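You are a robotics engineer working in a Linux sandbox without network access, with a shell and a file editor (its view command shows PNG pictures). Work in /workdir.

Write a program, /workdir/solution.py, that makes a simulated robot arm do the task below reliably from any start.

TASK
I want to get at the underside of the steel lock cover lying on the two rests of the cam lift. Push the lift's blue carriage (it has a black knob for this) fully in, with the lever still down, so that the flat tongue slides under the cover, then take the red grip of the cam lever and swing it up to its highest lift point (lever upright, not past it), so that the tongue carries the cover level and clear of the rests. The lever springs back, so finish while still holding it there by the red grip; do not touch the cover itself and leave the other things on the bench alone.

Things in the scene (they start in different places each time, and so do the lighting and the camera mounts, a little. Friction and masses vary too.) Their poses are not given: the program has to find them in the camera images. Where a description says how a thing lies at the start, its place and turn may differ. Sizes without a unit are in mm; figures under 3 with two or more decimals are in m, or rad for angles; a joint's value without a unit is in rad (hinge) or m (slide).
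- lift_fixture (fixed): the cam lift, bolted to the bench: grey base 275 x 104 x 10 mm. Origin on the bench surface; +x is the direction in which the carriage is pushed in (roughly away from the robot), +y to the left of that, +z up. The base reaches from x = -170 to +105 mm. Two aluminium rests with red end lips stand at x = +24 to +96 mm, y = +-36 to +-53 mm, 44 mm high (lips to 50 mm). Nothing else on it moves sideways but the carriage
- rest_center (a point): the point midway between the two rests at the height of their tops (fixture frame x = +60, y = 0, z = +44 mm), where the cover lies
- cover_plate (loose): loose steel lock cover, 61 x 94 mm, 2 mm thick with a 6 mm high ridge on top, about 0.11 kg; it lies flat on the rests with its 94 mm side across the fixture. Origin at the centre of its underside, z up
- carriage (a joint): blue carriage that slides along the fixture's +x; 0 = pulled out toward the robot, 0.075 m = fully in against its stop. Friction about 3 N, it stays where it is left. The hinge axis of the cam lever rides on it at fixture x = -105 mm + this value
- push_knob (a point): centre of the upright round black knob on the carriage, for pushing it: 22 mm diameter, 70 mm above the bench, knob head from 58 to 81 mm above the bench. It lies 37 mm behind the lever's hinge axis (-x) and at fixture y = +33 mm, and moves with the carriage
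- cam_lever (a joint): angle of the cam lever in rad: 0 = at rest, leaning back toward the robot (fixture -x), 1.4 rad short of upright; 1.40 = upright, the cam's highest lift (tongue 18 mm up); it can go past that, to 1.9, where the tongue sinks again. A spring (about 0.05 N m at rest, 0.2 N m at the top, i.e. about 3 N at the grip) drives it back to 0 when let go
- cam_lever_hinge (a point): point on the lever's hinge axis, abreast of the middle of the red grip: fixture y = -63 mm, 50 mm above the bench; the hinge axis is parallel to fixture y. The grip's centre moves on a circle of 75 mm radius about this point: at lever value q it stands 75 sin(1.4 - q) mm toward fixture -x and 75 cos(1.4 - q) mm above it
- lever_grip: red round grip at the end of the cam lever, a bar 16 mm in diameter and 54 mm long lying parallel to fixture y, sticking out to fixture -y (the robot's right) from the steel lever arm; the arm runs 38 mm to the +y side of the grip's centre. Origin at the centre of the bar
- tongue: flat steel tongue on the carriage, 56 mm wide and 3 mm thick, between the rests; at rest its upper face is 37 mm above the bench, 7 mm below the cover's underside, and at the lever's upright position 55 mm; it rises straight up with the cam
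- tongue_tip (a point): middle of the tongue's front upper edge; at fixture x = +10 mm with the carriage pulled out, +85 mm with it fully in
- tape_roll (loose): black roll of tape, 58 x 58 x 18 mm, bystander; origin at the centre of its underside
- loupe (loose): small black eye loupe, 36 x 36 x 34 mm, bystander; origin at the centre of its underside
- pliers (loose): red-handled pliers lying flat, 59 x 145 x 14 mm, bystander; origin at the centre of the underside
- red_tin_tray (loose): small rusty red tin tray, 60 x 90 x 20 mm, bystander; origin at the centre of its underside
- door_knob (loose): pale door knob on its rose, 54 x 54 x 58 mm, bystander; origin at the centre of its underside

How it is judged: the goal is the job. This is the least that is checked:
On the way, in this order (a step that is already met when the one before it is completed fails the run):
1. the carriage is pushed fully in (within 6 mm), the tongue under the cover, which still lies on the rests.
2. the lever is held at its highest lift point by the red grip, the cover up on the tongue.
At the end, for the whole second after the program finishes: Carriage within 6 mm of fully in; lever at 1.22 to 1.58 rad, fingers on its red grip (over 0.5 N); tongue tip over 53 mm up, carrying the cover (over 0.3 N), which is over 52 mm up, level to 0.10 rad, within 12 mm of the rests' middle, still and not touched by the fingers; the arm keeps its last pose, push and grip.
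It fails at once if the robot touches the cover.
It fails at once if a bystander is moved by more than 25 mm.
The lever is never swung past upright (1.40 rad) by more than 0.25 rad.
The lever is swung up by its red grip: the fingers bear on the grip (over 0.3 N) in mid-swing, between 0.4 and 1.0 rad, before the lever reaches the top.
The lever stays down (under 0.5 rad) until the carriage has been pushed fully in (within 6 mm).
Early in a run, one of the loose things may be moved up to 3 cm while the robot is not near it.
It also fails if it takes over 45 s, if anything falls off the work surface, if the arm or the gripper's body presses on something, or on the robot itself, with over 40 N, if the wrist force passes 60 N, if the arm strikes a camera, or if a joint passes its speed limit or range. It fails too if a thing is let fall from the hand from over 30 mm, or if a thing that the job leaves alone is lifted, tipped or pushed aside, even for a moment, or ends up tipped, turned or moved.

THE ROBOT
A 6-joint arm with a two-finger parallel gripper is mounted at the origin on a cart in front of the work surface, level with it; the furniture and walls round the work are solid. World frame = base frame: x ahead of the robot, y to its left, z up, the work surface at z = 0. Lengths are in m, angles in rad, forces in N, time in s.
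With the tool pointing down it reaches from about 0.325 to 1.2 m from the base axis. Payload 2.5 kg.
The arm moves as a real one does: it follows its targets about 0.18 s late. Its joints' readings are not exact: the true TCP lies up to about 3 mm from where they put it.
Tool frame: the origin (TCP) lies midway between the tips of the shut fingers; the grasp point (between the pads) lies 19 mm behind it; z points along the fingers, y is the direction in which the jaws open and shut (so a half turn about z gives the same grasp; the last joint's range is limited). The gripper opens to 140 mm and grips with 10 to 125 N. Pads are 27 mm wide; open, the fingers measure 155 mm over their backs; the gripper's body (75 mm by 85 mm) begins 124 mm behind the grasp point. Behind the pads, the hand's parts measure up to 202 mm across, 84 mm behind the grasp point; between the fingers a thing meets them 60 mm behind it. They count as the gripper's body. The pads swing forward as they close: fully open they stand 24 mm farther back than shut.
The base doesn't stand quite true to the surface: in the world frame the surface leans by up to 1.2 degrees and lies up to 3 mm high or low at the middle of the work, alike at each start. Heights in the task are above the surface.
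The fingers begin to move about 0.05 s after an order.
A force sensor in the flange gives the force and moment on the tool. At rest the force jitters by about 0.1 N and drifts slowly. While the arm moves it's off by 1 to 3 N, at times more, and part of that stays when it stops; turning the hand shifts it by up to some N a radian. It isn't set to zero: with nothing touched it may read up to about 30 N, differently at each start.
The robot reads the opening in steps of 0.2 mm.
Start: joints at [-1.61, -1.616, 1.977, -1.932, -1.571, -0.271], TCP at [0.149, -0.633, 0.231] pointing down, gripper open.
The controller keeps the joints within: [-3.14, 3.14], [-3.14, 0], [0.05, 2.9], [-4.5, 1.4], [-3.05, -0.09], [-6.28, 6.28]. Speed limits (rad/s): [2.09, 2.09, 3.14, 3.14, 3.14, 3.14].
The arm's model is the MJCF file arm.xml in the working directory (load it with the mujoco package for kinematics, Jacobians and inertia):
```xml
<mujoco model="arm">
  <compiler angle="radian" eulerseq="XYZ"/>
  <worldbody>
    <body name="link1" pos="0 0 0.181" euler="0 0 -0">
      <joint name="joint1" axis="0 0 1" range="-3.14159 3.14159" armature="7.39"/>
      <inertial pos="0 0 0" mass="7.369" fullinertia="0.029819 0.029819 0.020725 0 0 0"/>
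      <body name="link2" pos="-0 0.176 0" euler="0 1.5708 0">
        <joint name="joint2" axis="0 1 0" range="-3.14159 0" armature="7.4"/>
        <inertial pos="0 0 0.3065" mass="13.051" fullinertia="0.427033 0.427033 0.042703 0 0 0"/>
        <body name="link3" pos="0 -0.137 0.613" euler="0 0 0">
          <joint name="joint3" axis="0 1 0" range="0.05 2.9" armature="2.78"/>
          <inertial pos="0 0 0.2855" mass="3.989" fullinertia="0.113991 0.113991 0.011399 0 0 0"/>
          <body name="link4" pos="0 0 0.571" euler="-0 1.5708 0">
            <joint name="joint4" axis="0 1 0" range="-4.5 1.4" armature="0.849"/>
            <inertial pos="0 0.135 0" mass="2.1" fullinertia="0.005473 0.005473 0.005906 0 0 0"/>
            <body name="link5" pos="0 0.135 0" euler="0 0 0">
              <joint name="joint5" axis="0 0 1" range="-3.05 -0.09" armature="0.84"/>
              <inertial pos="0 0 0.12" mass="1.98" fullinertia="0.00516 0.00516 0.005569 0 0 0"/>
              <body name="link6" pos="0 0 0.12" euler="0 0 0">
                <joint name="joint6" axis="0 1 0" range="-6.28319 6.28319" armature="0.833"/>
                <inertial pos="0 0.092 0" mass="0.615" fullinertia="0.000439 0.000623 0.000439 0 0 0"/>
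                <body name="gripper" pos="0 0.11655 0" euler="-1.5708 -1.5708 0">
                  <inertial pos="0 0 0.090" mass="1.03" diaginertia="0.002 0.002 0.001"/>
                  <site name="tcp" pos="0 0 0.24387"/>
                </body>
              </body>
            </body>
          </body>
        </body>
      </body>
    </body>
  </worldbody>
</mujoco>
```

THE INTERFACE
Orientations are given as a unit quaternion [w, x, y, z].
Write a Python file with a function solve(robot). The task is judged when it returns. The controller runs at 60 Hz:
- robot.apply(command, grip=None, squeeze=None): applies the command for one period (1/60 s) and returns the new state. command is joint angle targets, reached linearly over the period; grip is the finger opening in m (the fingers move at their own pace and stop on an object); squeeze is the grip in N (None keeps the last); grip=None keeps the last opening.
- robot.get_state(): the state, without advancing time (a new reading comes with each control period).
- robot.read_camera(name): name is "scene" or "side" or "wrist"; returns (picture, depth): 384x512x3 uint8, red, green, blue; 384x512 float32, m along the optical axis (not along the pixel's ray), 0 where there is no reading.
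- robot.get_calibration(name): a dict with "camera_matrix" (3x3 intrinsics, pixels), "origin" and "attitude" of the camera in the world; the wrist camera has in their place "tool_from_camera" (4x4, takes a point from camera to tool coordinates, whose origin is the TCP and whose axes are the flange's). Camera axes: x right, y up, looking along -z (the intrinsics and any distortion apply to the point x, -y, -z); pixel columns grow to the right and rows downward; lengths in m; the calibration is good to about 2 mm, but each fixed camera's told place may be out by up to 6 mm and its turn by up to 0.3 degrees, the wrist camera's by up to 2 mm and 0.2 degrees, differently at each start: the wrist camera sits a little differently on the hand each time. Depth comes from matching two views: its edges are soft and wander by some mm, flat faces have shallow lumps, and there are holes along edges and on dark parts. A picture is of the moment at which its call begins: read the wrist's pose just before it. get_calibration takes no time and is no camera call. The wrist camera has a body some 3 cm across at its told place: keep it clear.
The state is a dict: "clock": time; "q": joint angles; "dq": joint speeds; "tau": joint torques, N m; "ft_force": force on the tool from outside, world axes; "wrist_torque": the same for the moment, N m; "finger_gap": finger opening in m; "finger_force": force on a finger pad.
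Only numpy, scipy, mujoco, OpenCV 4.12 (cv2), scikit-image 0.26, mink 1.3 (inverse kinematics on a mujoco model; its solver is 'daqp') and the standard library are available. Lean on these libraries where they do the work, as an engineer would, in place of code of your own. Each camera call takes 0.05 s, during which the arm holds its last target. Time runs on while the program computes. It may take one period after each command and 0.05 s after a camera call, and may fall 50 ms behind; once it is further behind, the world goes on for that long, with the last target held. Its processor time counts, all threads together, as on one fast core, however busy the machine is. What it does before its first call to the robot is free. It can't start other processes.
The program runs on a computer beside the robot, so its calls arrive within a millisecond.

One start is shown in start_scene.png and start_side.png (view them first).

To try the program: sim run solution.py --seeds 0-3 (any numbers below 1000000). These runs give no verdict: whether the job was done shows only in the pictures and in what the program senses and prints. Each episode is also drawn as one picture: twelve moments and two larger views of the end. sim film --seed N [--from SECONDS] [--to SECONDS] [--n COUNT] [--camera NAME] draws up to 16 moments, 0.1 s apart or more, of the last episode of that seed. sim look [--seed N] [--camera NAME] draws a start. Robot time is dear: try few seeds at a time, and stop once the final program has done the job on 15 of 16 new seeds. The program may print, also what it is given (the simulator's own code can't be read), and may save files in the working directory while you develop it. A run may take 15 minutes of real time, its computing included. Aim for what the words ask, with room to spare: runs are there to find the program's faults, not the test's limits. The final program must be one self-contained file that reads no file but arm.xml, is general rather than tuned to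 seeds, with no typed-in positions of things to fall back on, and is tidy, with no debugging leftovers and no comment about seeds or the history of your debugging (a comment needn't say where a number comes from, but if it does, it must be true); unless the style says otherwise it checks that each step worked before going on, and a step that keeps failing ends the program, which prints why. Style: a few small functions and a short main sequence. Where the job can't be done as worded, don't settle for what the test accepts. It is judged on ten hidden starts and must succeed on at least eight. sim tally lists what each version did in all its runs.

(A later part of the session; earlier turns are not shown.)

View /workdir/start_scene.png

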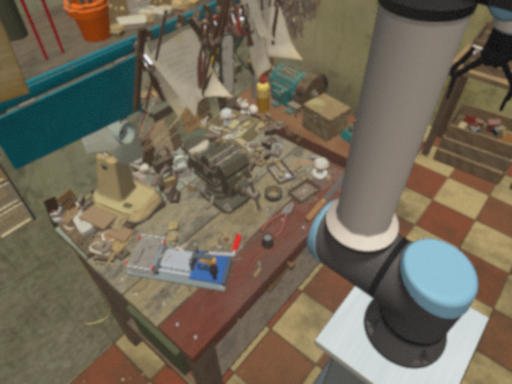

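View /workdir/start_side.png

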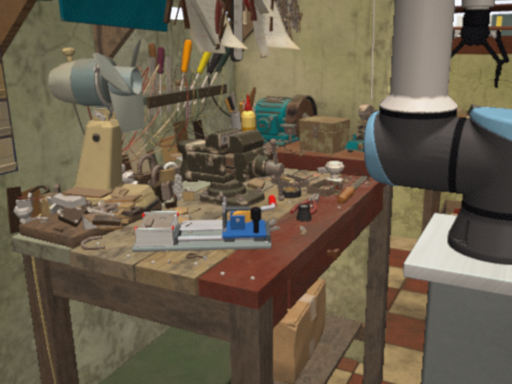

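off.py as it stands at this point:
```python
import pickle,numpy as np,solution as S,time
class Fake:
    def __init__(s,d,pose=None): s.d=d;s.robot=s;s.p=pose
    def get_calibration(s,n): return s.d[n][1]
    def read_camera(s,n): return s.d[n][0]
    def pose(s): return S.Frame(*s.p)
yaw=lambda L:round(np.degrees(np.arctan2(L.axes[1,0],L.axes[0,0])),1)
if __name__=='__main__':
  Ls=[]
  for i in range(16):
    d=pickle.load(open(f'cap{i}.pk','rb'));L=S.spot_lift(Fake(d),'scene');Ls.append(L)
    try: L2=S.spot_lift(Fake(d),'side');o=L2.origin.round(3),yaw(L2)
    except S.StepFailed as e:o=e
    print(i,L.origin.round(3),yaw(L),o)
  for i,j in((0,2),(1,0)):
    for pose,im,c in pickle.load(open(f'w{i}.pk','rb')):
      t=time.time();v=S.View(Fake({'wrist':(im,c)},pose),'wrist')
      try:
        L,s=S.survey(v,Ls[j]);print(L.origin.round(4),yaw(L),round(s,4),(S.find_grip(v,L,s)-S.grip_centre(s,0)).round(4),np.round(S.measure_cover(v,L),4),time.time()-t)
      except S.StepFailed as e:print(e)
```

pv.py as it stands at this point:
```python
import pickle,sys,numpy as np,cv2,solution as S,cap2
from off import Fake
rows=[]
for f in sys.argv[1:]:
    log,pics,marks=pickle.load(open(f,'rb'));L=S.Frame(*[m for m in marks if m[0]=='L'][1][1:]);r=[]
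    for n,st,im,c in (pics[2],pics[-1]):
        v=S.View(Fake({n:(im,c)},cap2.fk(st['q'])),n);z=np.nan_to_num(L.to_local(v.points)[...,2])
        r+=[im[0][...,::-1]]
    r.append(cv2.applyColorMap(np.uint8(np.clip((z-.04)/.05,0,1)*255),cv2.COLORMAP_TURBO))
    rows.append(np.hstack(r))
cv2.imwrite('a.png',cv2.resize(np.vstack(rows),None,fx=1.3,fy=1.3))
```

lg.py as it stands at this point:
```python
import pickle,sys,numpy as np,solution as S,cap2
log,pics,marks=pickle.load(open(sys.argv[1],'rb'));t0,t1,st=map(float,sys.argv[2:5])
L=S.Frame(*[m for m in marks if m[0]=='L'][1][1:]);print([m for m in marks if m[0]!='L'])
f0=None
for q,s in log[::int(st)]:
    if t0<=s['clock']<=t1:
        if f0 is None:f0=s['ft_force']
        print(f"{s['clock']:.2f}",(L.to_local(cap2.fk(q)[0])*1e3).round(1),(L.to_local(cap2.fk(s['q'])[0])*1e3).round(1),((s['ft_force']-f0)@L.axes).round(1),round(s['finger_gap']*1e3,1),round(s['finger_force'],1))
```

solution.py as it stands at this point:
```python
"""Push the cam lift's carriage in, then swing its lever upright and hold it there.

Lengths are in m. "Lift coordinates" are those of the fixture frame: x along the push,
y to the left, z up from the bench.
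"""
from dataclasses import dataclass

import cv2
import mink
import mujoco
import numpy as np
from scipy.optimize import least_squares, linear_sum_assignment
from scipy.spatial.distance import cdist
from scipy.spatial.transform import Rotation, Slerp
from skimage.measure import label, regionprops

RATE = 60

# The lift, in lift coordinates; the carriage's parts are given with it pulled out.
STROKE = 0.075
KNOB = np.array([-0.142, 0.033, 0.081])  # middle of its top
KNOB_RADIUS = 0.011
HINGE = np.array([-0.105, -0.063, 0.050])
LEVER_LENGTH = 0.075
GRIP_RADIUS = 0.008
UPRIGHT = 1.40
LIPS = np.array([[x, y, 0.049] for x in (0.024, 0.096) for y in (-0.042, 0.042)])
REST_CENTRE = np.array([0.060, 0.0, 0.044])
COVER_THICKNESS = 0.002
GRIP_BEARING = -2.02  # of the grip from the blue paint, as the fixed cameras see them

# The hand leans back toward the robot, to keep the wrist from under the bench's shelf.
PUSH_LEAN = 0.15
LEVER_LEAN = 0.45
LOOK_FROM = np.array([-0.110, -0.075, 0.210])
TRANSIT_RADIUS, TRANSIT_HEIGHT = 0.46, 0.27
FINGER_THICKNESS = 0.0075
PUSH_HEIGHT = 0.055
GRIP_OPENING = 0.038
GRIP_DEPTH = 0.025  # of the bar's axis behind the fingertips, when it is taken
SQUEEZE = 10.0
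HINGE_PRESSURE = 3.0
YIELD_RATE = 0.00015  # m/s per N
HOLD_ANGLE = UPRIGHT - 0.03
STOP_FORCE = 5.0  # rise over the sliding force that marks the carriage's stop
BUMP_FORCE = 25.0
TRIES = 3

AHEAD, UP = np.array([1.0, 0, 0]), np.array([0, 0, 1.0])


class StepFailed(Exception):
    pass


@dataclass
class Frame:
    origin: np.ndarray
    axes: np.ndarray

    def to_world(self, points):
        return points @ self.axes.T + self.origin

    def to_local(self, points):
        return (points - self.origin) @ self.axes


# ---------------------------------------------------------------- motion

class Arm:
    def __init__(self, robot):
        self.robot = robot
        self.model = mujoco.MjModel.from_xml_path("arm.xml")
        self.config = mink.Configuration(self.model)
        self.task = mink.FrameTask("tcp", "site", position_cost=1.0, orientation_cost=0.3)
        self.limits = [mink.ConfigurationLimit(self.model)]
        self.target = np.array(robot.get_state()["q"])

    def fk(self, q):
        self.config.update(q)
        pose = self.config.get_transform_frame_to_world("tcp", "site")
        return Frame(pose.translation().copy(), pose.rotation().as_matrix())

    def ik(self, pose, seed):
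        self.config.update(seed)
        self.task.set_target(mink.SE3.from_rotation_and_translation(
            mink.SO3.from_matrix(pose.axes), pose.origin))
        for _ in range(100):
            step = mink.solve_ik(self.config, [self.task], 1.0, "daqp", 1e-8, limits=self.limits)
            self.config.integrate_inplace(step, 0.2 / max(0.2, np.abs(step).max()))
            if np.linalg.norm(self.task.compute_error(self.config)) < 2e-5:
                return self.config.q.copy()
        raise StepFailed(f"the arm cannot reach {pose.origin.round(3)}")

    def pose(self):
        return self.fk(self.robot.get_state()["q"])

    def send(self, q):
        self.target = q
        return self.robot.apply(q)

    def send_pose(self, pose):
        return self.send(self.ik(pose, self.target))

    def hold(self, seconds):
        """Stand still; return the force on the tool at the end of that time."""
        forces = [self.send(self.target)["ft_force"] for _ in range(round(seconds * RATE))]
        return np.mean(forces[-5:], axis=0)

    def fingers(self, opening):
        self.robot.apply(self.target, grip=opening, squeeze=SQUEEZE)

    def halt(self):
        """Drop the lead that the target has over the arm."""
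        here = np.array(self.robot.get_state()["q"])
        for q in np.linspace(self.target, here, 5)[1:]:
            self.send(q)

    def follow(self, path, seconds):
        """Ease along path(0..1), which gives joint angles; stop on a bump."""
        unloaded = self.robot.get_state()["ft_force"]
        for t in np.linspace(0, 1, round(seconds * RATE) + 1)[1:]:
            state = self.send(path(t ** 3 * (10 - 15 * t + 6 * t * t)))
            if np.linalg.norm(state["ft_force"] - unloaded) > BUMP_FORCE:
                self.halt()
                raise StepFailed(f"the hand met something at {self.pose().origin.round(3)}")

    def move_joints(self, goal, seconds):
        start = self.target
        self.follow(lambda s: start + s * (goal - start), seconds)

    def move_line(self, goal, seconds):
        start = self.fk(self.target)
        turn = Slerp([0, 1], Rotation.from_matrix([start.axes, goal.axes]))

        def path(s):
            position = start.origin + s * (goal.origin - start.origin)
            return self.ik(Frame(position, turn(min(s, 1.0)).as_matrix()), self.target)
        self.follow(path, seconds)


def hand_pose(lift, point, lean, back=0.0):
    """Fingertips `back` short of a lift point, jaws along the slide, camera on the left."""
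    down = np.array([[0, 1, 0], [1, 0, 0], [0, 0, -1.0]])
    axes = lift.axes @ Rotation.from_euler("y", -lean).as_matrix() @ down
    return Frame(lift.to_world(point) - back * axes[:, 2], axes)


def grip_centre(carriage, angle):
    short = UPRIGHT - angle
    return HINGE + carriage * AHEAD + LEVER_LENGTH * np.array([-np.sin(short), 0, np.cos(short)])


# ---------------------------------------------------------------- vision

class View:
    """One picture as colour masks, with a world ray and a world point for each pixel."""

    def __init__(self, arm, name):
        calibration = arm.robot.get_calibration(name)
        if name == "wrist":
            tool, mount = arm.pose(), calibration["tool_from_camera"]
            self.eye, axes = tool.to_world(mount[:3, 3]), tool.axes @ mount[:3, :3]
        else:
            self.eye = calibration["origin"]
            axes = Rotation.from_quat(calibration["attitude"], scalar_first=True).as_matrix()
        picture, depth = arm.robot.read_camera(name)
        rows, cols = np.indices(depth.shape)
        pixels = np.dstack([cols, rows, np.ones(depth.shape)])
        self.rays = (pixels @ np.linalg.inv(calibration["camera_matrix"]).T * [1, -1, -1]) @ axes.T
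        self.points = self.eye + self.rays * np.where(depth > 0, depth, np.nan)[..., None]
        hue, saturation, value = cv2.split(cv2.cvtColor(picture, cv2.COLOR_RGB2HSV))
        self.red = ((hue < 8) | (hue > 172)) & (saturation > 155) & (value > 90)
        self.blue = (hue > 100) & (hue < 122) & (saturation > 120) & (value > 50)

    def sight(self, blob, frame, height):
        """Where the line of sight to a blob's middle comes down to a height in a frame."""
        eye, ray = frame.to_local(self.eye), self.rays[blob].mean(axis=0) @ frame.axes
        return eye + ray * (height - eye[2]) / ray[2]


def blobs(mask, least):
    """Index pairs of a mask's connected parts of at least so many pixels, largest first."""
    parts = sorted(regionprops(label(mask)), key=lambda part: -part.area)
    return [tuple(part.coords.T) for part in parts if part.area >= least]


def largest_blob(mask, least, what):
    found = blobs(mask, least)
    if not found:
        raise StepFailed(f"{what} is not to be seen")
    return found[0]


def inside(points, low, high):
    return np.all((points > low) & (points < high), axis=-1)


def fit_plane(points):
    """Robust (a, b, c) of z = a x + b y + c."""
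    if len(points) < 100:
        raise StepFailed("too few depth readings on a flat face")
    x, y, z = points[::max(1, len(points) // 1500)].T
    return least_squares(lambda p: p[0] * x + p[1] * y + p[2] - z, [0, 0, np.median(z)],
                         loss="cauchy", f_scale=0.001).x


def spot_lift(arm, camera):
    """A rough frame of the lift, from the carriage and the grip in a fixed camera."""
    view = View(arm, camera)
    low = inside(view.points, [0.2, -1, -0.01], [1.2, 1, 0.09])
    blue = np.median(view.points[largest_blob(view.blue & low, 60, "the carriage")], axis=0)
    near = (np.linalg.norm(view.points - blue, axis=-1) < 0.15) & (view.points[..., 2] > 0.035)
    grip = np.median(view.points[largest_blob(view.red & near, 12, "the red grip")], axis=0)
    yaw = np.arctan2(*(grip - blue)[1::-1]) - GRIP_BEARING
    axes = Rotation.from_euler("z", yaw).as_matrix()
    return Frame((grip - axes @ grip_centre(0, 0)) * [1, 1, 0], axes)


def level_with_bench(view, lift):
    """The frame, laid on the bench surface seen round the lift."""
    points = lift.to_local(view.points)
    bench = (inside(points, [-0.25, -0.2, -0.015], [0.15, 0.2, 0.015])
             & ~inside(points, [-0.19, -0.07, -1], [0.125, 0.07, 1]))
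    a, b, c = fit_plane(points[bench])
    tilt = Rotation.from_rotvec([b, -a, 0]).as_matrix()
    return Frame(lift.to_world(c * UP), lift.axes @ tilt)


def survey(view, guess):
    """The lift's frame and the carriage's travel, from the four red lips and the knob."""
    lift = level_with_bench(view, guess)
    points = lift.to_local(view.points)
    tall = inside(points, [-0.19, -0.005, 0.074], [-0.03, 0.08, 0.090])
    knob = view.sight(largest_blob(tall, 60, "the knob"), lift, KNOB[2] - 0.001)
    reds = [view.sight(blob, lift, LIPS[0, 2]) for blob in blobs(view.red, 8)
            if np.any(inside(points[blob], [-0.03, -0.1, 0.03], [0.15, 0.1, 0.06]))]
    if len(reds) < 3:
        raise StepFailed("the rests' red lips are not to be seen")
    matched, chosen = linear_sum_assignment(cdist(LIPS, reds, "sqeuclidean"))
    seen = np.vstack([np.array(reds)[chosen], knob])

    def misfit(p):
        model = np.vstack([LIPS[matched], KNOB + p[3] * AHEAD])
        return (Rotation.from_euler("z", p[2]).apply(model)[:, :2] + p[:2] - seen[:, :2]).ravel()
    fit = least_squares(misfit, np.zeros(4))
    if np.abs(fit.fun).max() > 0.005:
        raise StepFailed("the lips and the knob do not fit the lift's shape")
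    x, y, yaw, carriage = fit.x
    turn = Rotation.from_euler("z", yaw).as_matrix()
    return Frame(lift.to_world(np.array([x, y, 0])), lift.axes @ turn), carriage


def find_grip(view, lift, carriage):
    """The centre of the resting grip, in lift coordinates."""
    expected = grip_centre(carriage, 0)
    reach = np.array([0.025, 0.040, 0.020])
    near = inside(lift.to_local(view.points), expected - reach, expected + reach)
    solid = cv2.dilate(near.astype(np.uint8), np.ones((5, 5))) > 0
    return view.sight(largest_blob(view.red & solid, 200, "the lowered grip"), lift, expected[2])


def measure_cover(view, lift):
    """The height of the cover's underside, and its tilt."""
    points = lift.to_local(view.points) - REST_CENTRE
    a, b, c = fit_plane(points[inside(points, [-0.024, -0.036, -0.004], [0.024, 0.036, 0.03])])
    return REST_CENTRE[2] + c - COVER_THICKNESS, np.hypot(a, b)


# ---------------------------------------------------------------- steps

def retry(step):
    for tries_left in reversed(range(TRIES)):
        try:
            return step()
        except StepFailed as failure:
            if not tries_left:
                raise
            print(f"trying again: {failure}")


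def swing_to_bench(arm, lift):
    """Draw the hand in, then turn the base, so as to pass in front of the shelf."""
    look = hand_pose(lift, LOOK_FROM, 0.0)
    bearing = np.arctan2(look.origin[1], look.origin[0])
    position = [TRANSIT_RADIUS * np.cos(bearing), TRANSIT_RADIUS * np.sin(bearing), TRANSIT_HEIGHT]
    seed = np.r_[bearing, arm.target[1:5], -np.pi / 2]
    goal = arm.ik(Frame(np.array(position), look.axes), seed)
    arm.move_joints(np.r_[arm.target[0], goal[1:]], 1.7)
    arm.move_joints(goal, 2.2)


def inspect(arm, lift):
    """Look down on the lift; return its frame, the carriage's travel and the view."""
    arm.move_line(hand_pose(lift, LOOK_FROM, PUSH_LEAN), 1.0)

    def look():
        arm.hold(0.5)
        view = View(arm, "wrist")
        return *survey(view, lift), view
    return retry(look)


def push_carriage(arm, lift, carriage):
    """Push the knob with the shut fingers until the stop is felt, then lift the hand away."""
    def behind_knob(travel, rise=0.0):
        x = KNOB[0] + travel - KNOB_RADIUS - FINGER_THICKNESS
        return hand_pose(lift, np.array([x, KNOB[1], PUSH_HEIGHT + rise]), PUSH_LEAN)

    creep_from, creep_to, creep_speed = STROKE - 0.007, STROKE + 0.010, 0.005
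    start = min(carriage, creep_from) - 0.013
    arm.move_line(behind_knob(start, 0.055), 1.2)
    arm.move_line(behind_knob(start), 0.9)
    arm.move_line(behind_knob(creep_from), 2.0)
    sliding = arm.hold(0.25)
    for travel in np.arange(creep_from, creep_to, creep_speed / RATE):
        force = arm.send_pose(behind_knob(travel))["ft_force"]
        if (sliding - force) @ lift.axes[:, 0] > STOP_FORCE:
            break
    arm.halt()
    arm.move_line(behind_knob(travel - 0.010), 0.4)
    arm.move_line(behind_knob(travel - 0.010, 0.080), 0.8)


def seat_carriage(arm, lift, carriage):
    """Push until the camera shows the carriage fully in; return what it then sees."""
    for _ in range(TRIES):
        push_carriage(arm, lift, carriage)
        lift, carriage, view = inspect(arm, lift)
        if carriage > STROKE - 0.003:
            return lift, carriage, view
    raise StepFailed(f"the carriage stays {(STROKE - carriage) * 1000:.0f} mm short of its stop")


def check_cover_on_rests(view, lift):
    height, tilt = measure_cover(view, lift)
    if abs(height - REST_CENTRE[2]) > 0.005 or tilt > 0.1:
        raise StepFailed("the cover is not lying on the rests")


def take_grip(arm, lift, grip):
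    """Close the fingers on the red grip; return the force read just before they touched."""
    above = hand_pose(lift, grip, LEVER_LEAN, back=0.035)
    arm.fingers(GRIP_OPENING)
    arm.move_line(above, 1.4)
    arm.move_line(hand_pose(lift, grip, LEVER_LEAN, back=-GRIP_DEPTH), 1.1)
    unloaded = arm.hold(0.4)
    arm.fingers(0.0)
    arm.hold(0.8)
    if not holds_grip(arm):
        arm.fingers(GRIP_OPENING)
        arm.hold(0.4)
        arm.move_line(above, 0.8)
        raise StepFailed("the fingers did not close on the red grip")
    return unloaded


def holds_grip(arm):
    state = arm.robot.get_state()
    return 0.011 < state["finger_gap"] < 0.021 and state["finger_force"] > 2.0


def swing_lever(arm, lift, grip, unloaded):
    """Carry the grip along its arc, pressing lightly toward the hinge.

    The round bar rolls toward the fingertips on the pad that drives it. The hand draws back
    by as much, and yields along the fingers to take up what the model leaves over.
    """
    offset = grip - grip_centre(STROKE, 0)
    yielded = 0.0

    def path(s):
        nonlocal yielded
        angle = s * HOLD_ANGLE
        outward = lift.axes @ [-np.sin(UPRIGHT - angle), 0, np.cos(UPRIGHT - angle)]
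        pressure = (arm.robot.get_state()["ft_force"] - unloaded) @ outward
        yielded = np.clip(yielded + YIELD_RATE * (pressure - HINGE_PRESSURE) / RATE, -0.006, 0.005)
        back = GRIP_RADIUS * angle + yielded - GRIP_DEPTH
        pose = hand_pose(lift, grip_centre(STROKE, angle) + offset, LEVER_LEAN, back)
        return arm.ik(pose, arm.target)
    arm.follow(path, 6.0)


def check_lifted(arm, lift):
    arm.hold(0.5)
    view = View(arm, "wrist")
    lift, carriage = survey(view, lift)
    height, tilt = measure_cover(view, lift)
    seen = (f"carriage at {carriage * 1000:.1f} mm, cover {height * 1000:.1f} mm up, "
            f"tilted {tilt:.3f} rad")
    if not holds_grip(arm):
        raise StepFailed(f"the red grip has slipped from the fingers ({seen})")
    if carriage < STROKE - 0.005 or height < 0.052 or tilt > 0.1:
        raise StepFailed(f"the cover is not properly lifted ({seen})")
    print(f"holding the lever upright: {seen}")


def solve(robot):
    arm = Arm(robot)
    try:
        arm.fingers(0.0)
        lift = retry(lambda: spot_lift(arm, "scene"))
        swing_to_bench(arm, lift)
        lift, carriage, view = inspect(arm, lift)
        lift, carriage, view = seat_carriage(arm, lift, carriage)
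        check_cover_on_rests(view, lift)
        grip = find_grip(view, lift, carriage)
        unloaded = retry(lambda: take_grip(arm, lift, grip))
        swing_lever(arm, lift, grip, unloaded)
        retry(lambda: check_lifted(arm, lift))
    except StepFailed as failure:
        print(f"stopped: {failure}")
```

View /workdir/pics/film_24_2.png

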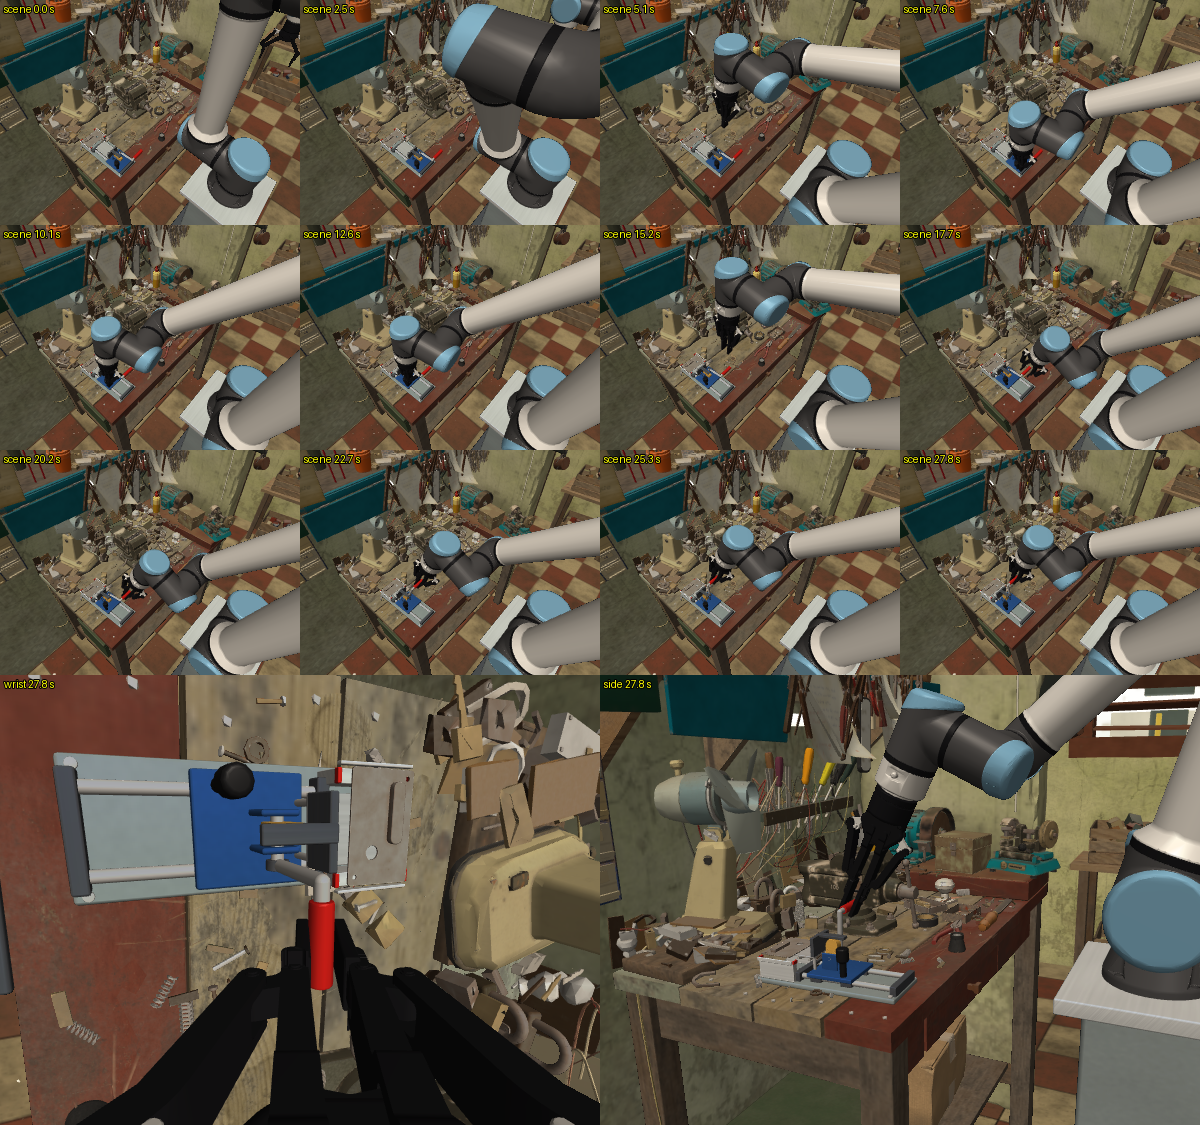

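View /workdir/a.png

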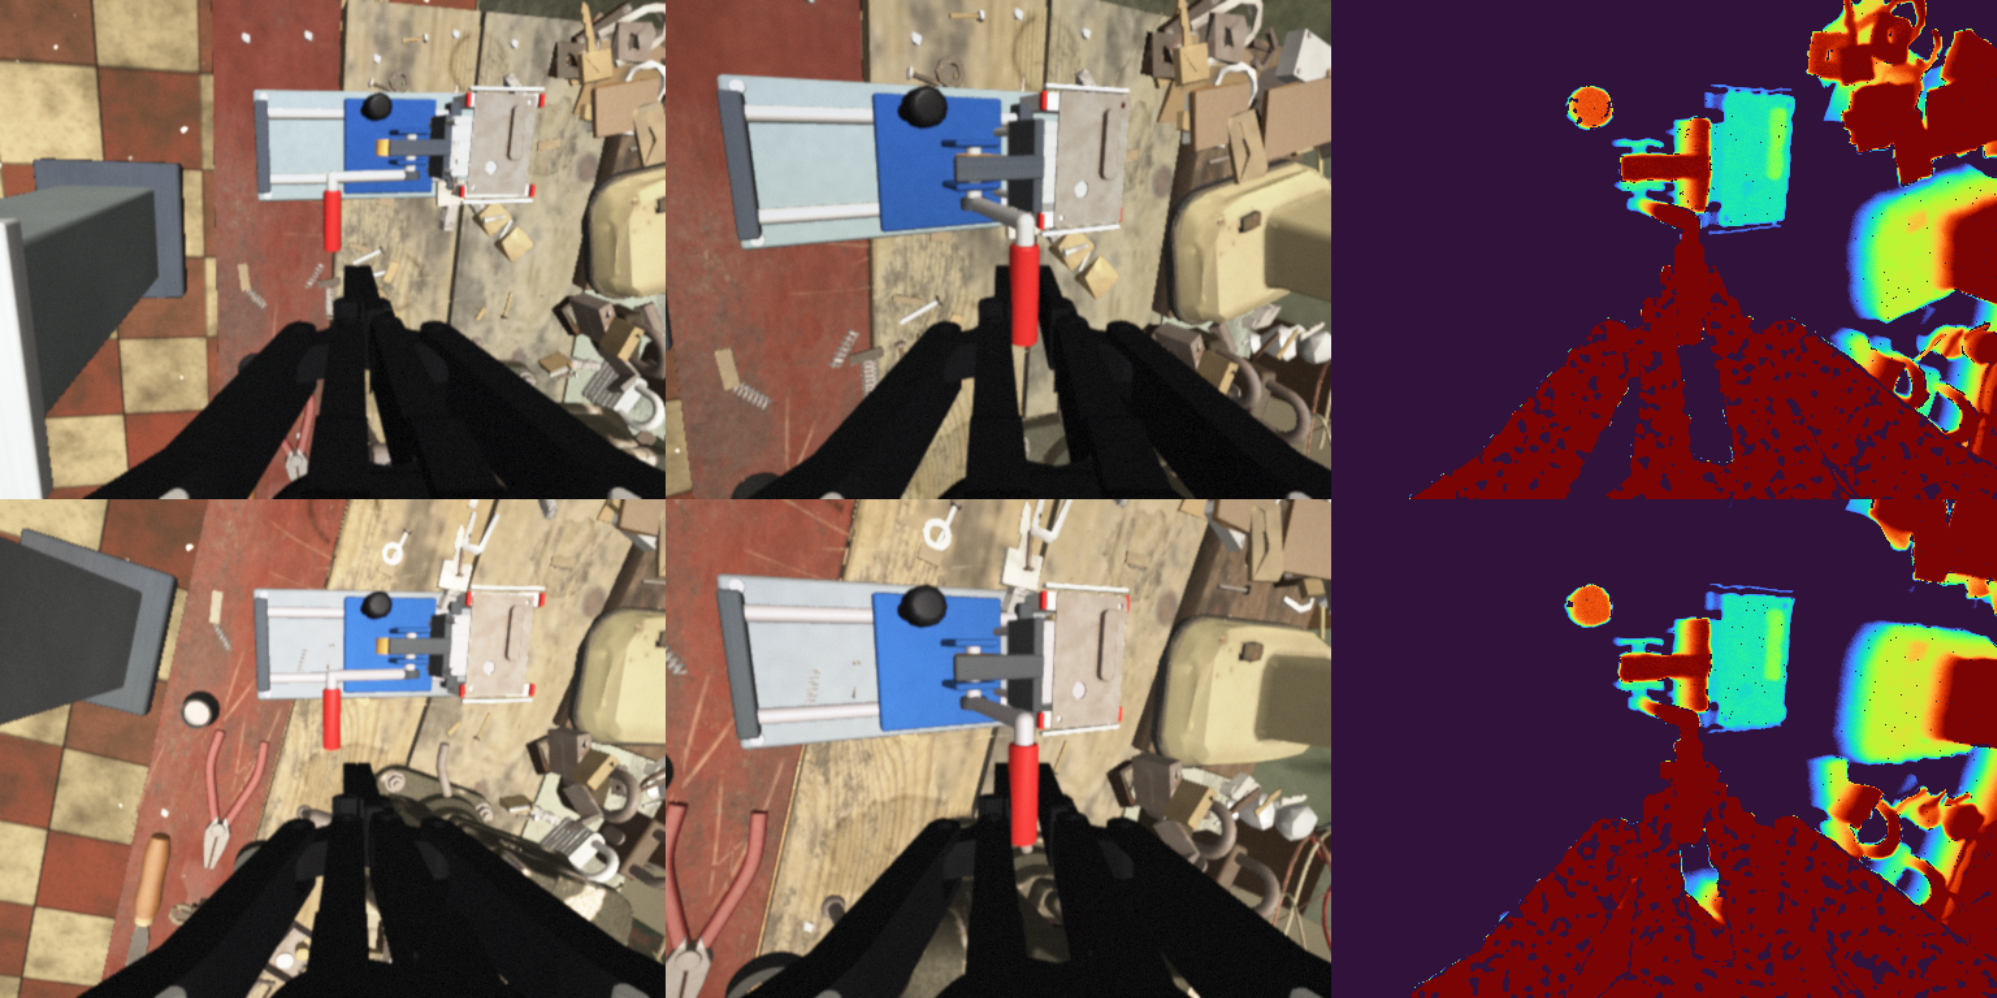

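```bash
cd /workdir; python - <<'E'
s=open('solution.py').read()
def rep(a,b):
    global s
    assert a in s,a
    s=s.replace(a,b)
rep('''    tall = inside(points, [-0.19, -0.005, 0.074], [-0.03, 0.08, 0.090])
    knob = view.sight(largest_blob(tall, 60, "the knob"), lift, KNOB[2] - 0.001)
''','')
rep("[chosen], knob])","[chosen], find_knob(view, lift)])")
rep('def survey(','''def find_knob(view, lift):
    tall = inside(lift.to_local(view.points), [-0.19, -0.005, 0.074], [-0.03, 0.08, 0.090])
    return view.sight(largest_blob(tall, 60, "the knob"), lift, KNOB[2] - 0.001)


def survey(''')
rep('''def find_grip(view, lift, carriage):
    """The centre of the resting grip, in lift coordinates."""
    expected = grip_centre(carriage, 0)''','''def find_grip(view, lift, carriage, angle):
    """The centre of the grip in lift coordinates, the lever being near the given angle."""
    expected = grip_centre(carriage, angle)''')
rep('"the lowered grip"','"the red grip"')
rep("find_grip(view, lift, carriage)\n","find_grip(view, lift, carriage, 0.0)\n")
a=s.index("def check_lifted"); b=s.index("def solve")
s=s[:a]+'''def check_lifted(arm, lift):
    arm.hold(0.5)
    view = View(arm, "wrist")
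    carriage = find_knob(view, lift)[0] - KNOB[0]
    past_hinge = find_grip(view, lift, carriage, UPRIGHT)[0] - HINGE[0] - carriage
    angle = UPRIGHT + np.arctan2(past_hinge, LEVER_LENGTH)
    height, tilt = measure_cover(view, lift)
    seen = (f"carriage at {carriage * 1000:.1f} mm, lever at {angle:.2f} rad, "
            f"cover {height * 1000:.1f} mm up and tilted {tilt:.2f} rad")
    if not holds_grip(arm):
        raise StepFailed(f"the red grip has slipped from the fingers ({seen})")
    if carriage < STROKE - 0.005 or abs(angle - UPRIGHT) > 0.12 or height < 0.052 or tilt > 0.1:
        raise StepFailed(f"the cover is not properly lifted ({seen})")
    print(f"holding the lever upright: {seen}")


'''+s[b:]
rep('''class StepFailed(Exception):
    pass
''','''class StepFailed(Exception):
    """A step did not work; it may be tried again."""


class Blocked(Exception):
    """The arm cannot move as asked; it is not made to try again."""
''')
rep('StepFailed(f"the arm cannot','Blocked(f"the arm cannot')
rep('StepFailed(f"the hand met','Blocked(f"the hand met')
rep('''    except StepFailed as failure:
        print(f"stopped''','''    except (StepFailed, Blocked) as failure:
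        print(f"stopped''')
rep("as the fixed cameras see them","as the scene camera sees them")
rep("def spot_lift(arm, camera):","def spot_lift(arm):");rep("View(arm, camera)",'View(arm, "scene")');rep('spot_lift(arm, "scene")','spot_lift(arm)');rep("in a fixed camera","in the scene camera")
rep("FINGER_THICKNESS = 0.0075","FINGER_THICKNESS = 0.005")
rep("creep_from) - 0.013","creep_from) - 0.015")
rep("lift, carriage, view = inspect(arm, lift)\n        lift, carriage, view = seat","lift, carriage, _ = inspect(arm, lift)\n        lift, carriage, view = seat")
open('solution.py','w').write(s)
E
cat > mg.py <<'E'
import pickle,numpy as np,solution as S
from off import Fake
o=S.largest_blob
def lb(m,l,w):
    print(w,[len(b[0]) for b in S.blobs(m,3)][:3],end='  ');return o(m,l,w)
S.largest_blob=lb
for i in range(16): S.spot_lift(Fake(pickle.load(open(f'cap{i}.pk','rb'))));print()
E
python mg.py; rm log_*; cat solution.py tail.py > dbg.py; sim run dbg.py --seeds 10-14 --film
```

```text
the carriage [459]  the red grip [61]  
the carriage [456, 5]  the red grip [103]  
the carriage [516, 13]  the red grip [106]  
the carriage [477]  the red grip [65]  
the carriage [516, 10]  the red grip [104]  
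the carriage [595, 18]  the red grip [85]  
the carriage [426, 6]  the red grip [80]  
the carriage [421]  the red grip [74]  
the carriage [530, 3]  the red grip [49]  
the carriage [413, 4]  the red grip [66]  
the carriage [357]  the red grip [69]  
the carriage [454]  the red grip [64]  
the carriage [504, 12]  the red grip [87]  
the carriage [472]  the red grip [73]  
the carriage [350]  the red grip [49]  
the carriage [547, 12]  the red grip [97]  
seed 10: ran (26.47 s, 0.17 s of it while the program computed)
  peaks (forces smoothed over 0.04 s; joint_speed as a share of its limit): {'wrist_N': 13.15, 'joint_speed': 0.57}
  printed:
    5.6 survey [ 0.5878  0.1303 -0.0074] 4.2 0.0057
    14.8 survey [ 0.5879  0.1303 -0.0074] 4.3 0.0736
    cover [0.0454 0.0454]
    grip off [-0.0002 -0.0007 -0.    ]
    grip off [ 0.0692 -0.0017  0.0623]
    cover [0.0557 0.0262]
    holding the lever upright: carriage at 73.7 mm, lever at 1.35 rad, cover 55.7 mm up and tilted 0.03 rad
    log_28116.pk 0.015312 11.873716861009598
seed 11: ran (25.97 s, 0.2 s of it while the program computed)
  peaks (forces smoothed over 0.04 s; joint_speed as a share of its limit): {'wrist_N': 14.34, 'joint_speed': 0.62}
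  printed:
    5.6 survey [ 0.5643  0.1285 -0.0041] 12.3 0.0034
    14.2 survey [ 0.5644  0.1287 -0.004 ] 12.1 0.074
    cover [0.0453 0.0264]
    grip off [ 0.0011 -0.0012 -0.    ]
    grip off [ 0.0733 -0.0011  0.0623]
    cover [0.0554 0.0345]
    holding the lever upright: carriage at 73.7 mm, lever at 1.41 rad, cover 55.4 mm up and tilted 0.03 rad
    log_17202.pk 0.015312 11.432437598705292
seed 12: ran (26.14 s, 0.24 s of it while the program computed)
  peaks (forces smoothed over 0.04 s; joint_speed as a share of its limit): {'wrist_N': 21.36, 'joint_speed': 0.61}
  printed:
    5.6 survey [ 0.5623  0.2249 -0.0072] 5.0 0.0113
    14.4 survey [ 0.5624  0.2248 -0.0073] 5.0 0.073
    cover [0.046  0.0466]
    grip off [-0.0009 -0.0023 -0.    ]
    grip off [ 0.0703 -0.0021  0.0623]
    cover [0.0573 0.0329]
    holding the lever upright: carriage at 73.2 mm, lever at 1.38 rad, cover 57.3 mm up and tilted 0.03 rad
    log_18745.pk 0.015312 12.15181052684784
seed 13: ran (26.02 s, 0.17 s of it while the program computed)
  peaks (forces smoothed over 0.04 s; joint_speed as a share of its limit): {'wrist_N': 12.83, 'joint_speed': 0.6}
  printed:
    5.6 survey [ 0.5935  0.1249 -0.0033] 7.5 0.013
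    14.3 survey [ 0.5934  0.1253 -0.0033] 7.4 0.0745
    cover [0.0453 0.0408]
    grip off [-0.0033 -0.002  -0.    ]
    grip off [ 0.0689 -0.0017  0.0623]
    cover [0.0555 0.0357]
    holding the lever upright: carriage at 73.9 mm, lever at 1.35 rad, cover 55.5 mm up and tilted 0.04 rad
    log_29502.pk 0.015136 12.14767724275589
seed 14: ran (26.16 s, 0.17 s of it while the program computed)
  peaks (forces smoothed over 0.04 s; joint_speed as a share of its limit): {'wrist_N': 14.31, 'joint_speed': 0.66}
  printed:
    5.5 survey [ 0.5722  0.1853 -0.0037] 25.5 0.0012
    14.5 survey [ 0.5722  0.1856 -0.0037] 25.4 0.0736
    cover [0.0453 0.0356]
    grip off [ 0.0006 -0.0014 -0.    ]
    grip off [ 0.072  -0.0012  0.0623]
    cover [0.0556 0.0285]
    holding the lever upright: carriage at 74.0 mm, lever at 1.39 rad, cover 55.6 mm up and tilted 0.03 rad
    log_13218.pk 0.015136 12.81504437327385
seed 10 drawn, picture: /workdir/pics/film_29_10.png
seed 11 drawn, picture: /workdir/pics/film_29_11.png
seed 12 drawn, picture: /workdir/pics/film_29_12.png
seed 13 drawn, picture: /workdir/pics/film_29_13.png
seed 14 drawn, picture: /workdir/pics/film_29_14.png
5 run
```

```bash
cd /workdir; cat > pv.py <<'E'
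import pickle,sys,numpy as np,cv2,solution as S,cap2
from off import Fake
o=S.largest_blob;B=[]
def lb(m,l,w):
    B.append(o(m,l,w));return B[-1]
S.largest_blob=lb
rows=[]
for f in sys.argv[1:]:
    log,pics,marks=pickle.load(open(f,'rb'));L=S.Frame(*[m for m in marks if m[0]=='L'][1][1:]);r=[]
    for (n,st,im,c),a in ((pics[2],0),(pics[-1],1.4)):
        v=S.View(Fake({n:(im,c)},cap2.fk(st['q'])),n);B.clear()
        k=S.find_knob(v,L);g=S.find_grip(v,L,.075,a);I=im[0][...,::-1].copy()
        P=L.to_local(v.points)
        print(f,k.round(4),np.nanmedian(P[B[0]],0).round(4),g.round(4),np.nanmedian(P[B[1]],0).round(4),len(B[1][0]))
        J=I.copy()
        for b in B:J[b]=(0,255,0)
        r+=[I[60:270,170:330],J[60:270,170:330]]
    rows.append(np.hstack(r))
cv2.imwrite('a.png',cv2.resize(np.vstack(rows[:3]),None,fx=2.5,fy=2.5,interpolation=0))
E
python pv.py log_29502.pk log_18745.pk log_17202.pk log_28116.pk log_13218.pk; python lg.py log_18745.pk 16.9 25 12
```

View /workdir/a.png

View /workdir/pics/film_29_13.png

```text
log_29502.pk [-0.0675  0.033   0.08  ] [-0.0678  0.0329  0.0809] [-0.1072 -0.065   0.0627] [-0.1079 -0.0644  0.068 ] 214
log_29502.pk [-0.0681  0.0326  0.08  ] [-0.0684  0.0325  0.0809] [-0.035  -0.0647  0.125 ] [-0.039  -0.0601  0.1318] 1675
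log_18745.pk [-0.069  0.033  0.08 ] [-0.0694  0.0325  0.0822] [-0.1048 -0.0653  0.0627] [-0.1063 -0.0657  0.0698] 546
log_18745.pk [-0.0688  0.0336  0.08  ] [-0.0697  0.0334  0.0829] [-0.0337 -0.0651  0.125 ] [-0.039  -0.0603  0.1342] 1694
log_17202.pk [-0.068   0.0331  0.08  ] [-0.0679  0.033   0.0807] [-0.1028 -0.0642  0.0627] [-0.1038 -0.0637  0.0693] 572
log_17202.pk [-0.0683  0.0325  0.08  ] [-0.0683  0.0325  0.0807] [-0.0306 -0.0641  0.125 ] [-0.0347 -0.059   0.132 ] 1674
log_28116.pk [-0.0684  0.0329  0.08  ] [-0.0687  0.0325  0.0814] [-0.1041 -0.0637  0.0627] [-0.1052 -0.0622  0.0696] 589
log_28116.pk [-0.0683  0.033   0.08  ] [-0.0687  0.0329  0.0812] [-0.0347 -0.0647  0.125 ] [-0.0387 -0.0599  0.1323] 1753
log_13218.pk [-0.0684  0.0328  0.08  ] [-0.0686  0.0328  0.0806] [-0.1033 -0.0644  0.0627] [-0.1043 -0.0637  0.0693] 546
log_13218.pk [-0.068   0.0328  0.08  ] [-0.0682  0.0327  0.0808] [-0.0319 -0.0642  0.125 ] [-0.0359 -0.0599  0.1322] 1648
[('survey', 5.5833, 5.6333), ('push_carriage', 5.6333, 12.8833), ('survey', 14.4333, 14.5083), ('measure_cover', 14.5083, 14.5083), ('find_grip', 14.5083, 14.5083), ('take_grip', 14.5083, 18.2417), ('swing_lever', 18.2417, 24.2417), ('find_grip', 24.7917, 24.7917), ('measure_cover', 24.8417, 24.8417)]
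16.96 [-94.  -65.3  40.3] [-96.3 -65.3  45.2] [0. 0. 0.] 38.0 0.0
17.16 [-93.9 -65.3  40.2] [-94.3 -65.3  40.8] [-0.8 -0.3 -0.2] 38.0 0.0
17.36 [-93.9 -65.3  40.2] [-94.  -65.3  40.3] [-0.8 -0.4 -0.4] 38.0 0.0
17.56 [-93.9 -65.3  40.2] [-93.9 -65.3  40.2] [-0.6  0.  -0.2] 19.9 0.6
17.76 [-93.9 -65.3  40.2] [-93.5 -65.3  40.6] [-1.7  0.3  4.8] 15.3 14.5
17.96 [-93.9 -65.3  40.2] [-93.5 -65.3  40.6] [-1.2  0.3  4.4] 15.3 14.5
18.16 [-93.9 -65.3  40.2] [-93.5 -65.3  40.6] [-1.3  0.4  4.2] 15.3 14.5
18.36 [-93.9 -65.3  40.2] [-93.5 -65.3  40.6] [-1.4 -0.   4.4] 15.3 14.5
18.56 [-93.9 -65.3  40.3] [-93.5 -65.3  40.6] [-1.7 -0.1  4.7] 15.3 14.6
18.76 [-93.8 -65.3  40.8] [-93.5 -65.3  40.7] [-0.7  0.4  3.9] 15.3 14.5
18.96 [-93.6 -65.3  41.6] [-93.5 -65.3  41.1] [1.4 0.6 0.3] 15.3 14.1
19.16 [-93.3 -65.3  43. ] [-93.6 -65.2  41.8] [ 2.5  0.7 -3.2] 15.3 13.8
19.36 [-92.9 -65.3  44.9] [-93.5 -65.2  43. ] [ 2.5  0.5 -4.8] 15.3 13.6
19.56 [-92.2 -65.3  47.6] [-93.2 -65.2  44.9] [ 0.3 -0.4 -5.1] 15.3 13.6
19.76 [-91.4 -65.3  51. ] [-92.7 -65.3  47.5] [-1.4 -1.8 -4.7] 15.3 13.7
19.96 [-90.2 -65.3  55.1] [-92.  -65.3  50.8] [-3.2 -1.9 -4.1] 15.3 13.7
20.16 [-88.6 -65.3  59.7] [-90.7 -65.3  54.9] [-3.3 -1.7 -4. ] 15.3 13.6
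20.36 [-86.5 -65.3  64.6] [-89.  -65.3  59.6] [-3.9 -1.4 -4. ] 15.3 13.5
20.56 [-83.9 -65.3  69.9] [-86.8 -65.3  64.6] [-3.1 -1.8 -4. ] 15.3 13.3
20.76 [-80.7 -65.3  75.2] [-84.1 -65.3  69.8] [-3.1 -2.7 -4. ] 15.3 13.1
20.96 [-77.  -65.3  80.5] [-81.  -65.3  75. ] [-8.3 -3.1 -0.7] 15.3 13.4
21.16 [-72.9 -65.3  85.9] [-77.5 -65.5  80.2] [-17.8  -4.7   5.6] 15.3 14.2
21.36 [-68.5 -65.3  91.1] [-73.2 -65.5  85.7] [-15.7  -3.7   6.2] 15.3 13.9
21.56 [-63.8 -65.3  95.6] [-68.6 -65.5  90.9] [-15.3  -4.4   5.6] 15.3 13.8
21.76 [-58.8 -65.3  99.6] [-63.7 -65.4  95.5] [-12.2  -3.6   4.2] 15.3 13.3
21.96 [-53.9 -65.3 102.9] [-58.8 -65.4  99.5] [-9.6 -2.1  4.7] 15.3 13.0
22.16 [-49.1 -65.3 105.6] [-53.8 -65.4 102.7] [-9.3 -2.   2.9] 15.3 12.8
22.36 [-44.6 -65.3 107.7] [-49.  -65.4 105.5] [-9.1 -2.5  4.4] 15.3 12.7
22.56 [-40.5 -65.3 109.3] [-44.5 -65.4 107.5] [-8.2 -2.8  3. ] 15.3 12.5
22.76 [-36.9 -65.3 110.5] [-40.5 -65.4 109.1] [-8.1 -2.2  3.2] 15.3 12.5
22.96 [-33.9 -65.3 111.3] [-36.9 -65.4 110.2] [-7.8 -1.6  3.4] 15.3 12.4
23.16 [-31.4 -65.3 111.8] [-34.  -65.3 111. ] [-7.9 -1.9  2.8] 15.3 12.3
23.36 [-29.6 -65.3 112.2] [-31.6 -65.3 111.6] [-7.5 -1.5  3.7] 15.3 12.2
23.56 [-28.3 -65.3 112.4] [-29.9 -65.3 111.7] [-6.3 -1.3  1.9] 15.3 12.1
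23.76 [-27.6 -65.3 112.5] [-28.7 -65.3 112. ] [-6.7 -1.2  2.1] 15.3 12.1
23.96 [-27.2 -65.3 112.5] [-27.9 -65.3 112.1] [-6.8 -1.2  2.4] 15.3 12.2
24.16 [-27.1 -65.3 112.5] [-27.6 -65.3 112.2] [-7.1 -1.3  2.2] 15.3 12.1
24.36 [-27.1 -65.3 112.5] [-27.5 -65.3 112.2] [-6.4 -1.   2.6] 15.3 12.2
24.56 [-27.1 -65.3 112.5] [-27.5 -65.3 112.2] [-6.7 -0.8  2.3] 15.3 12.2
```

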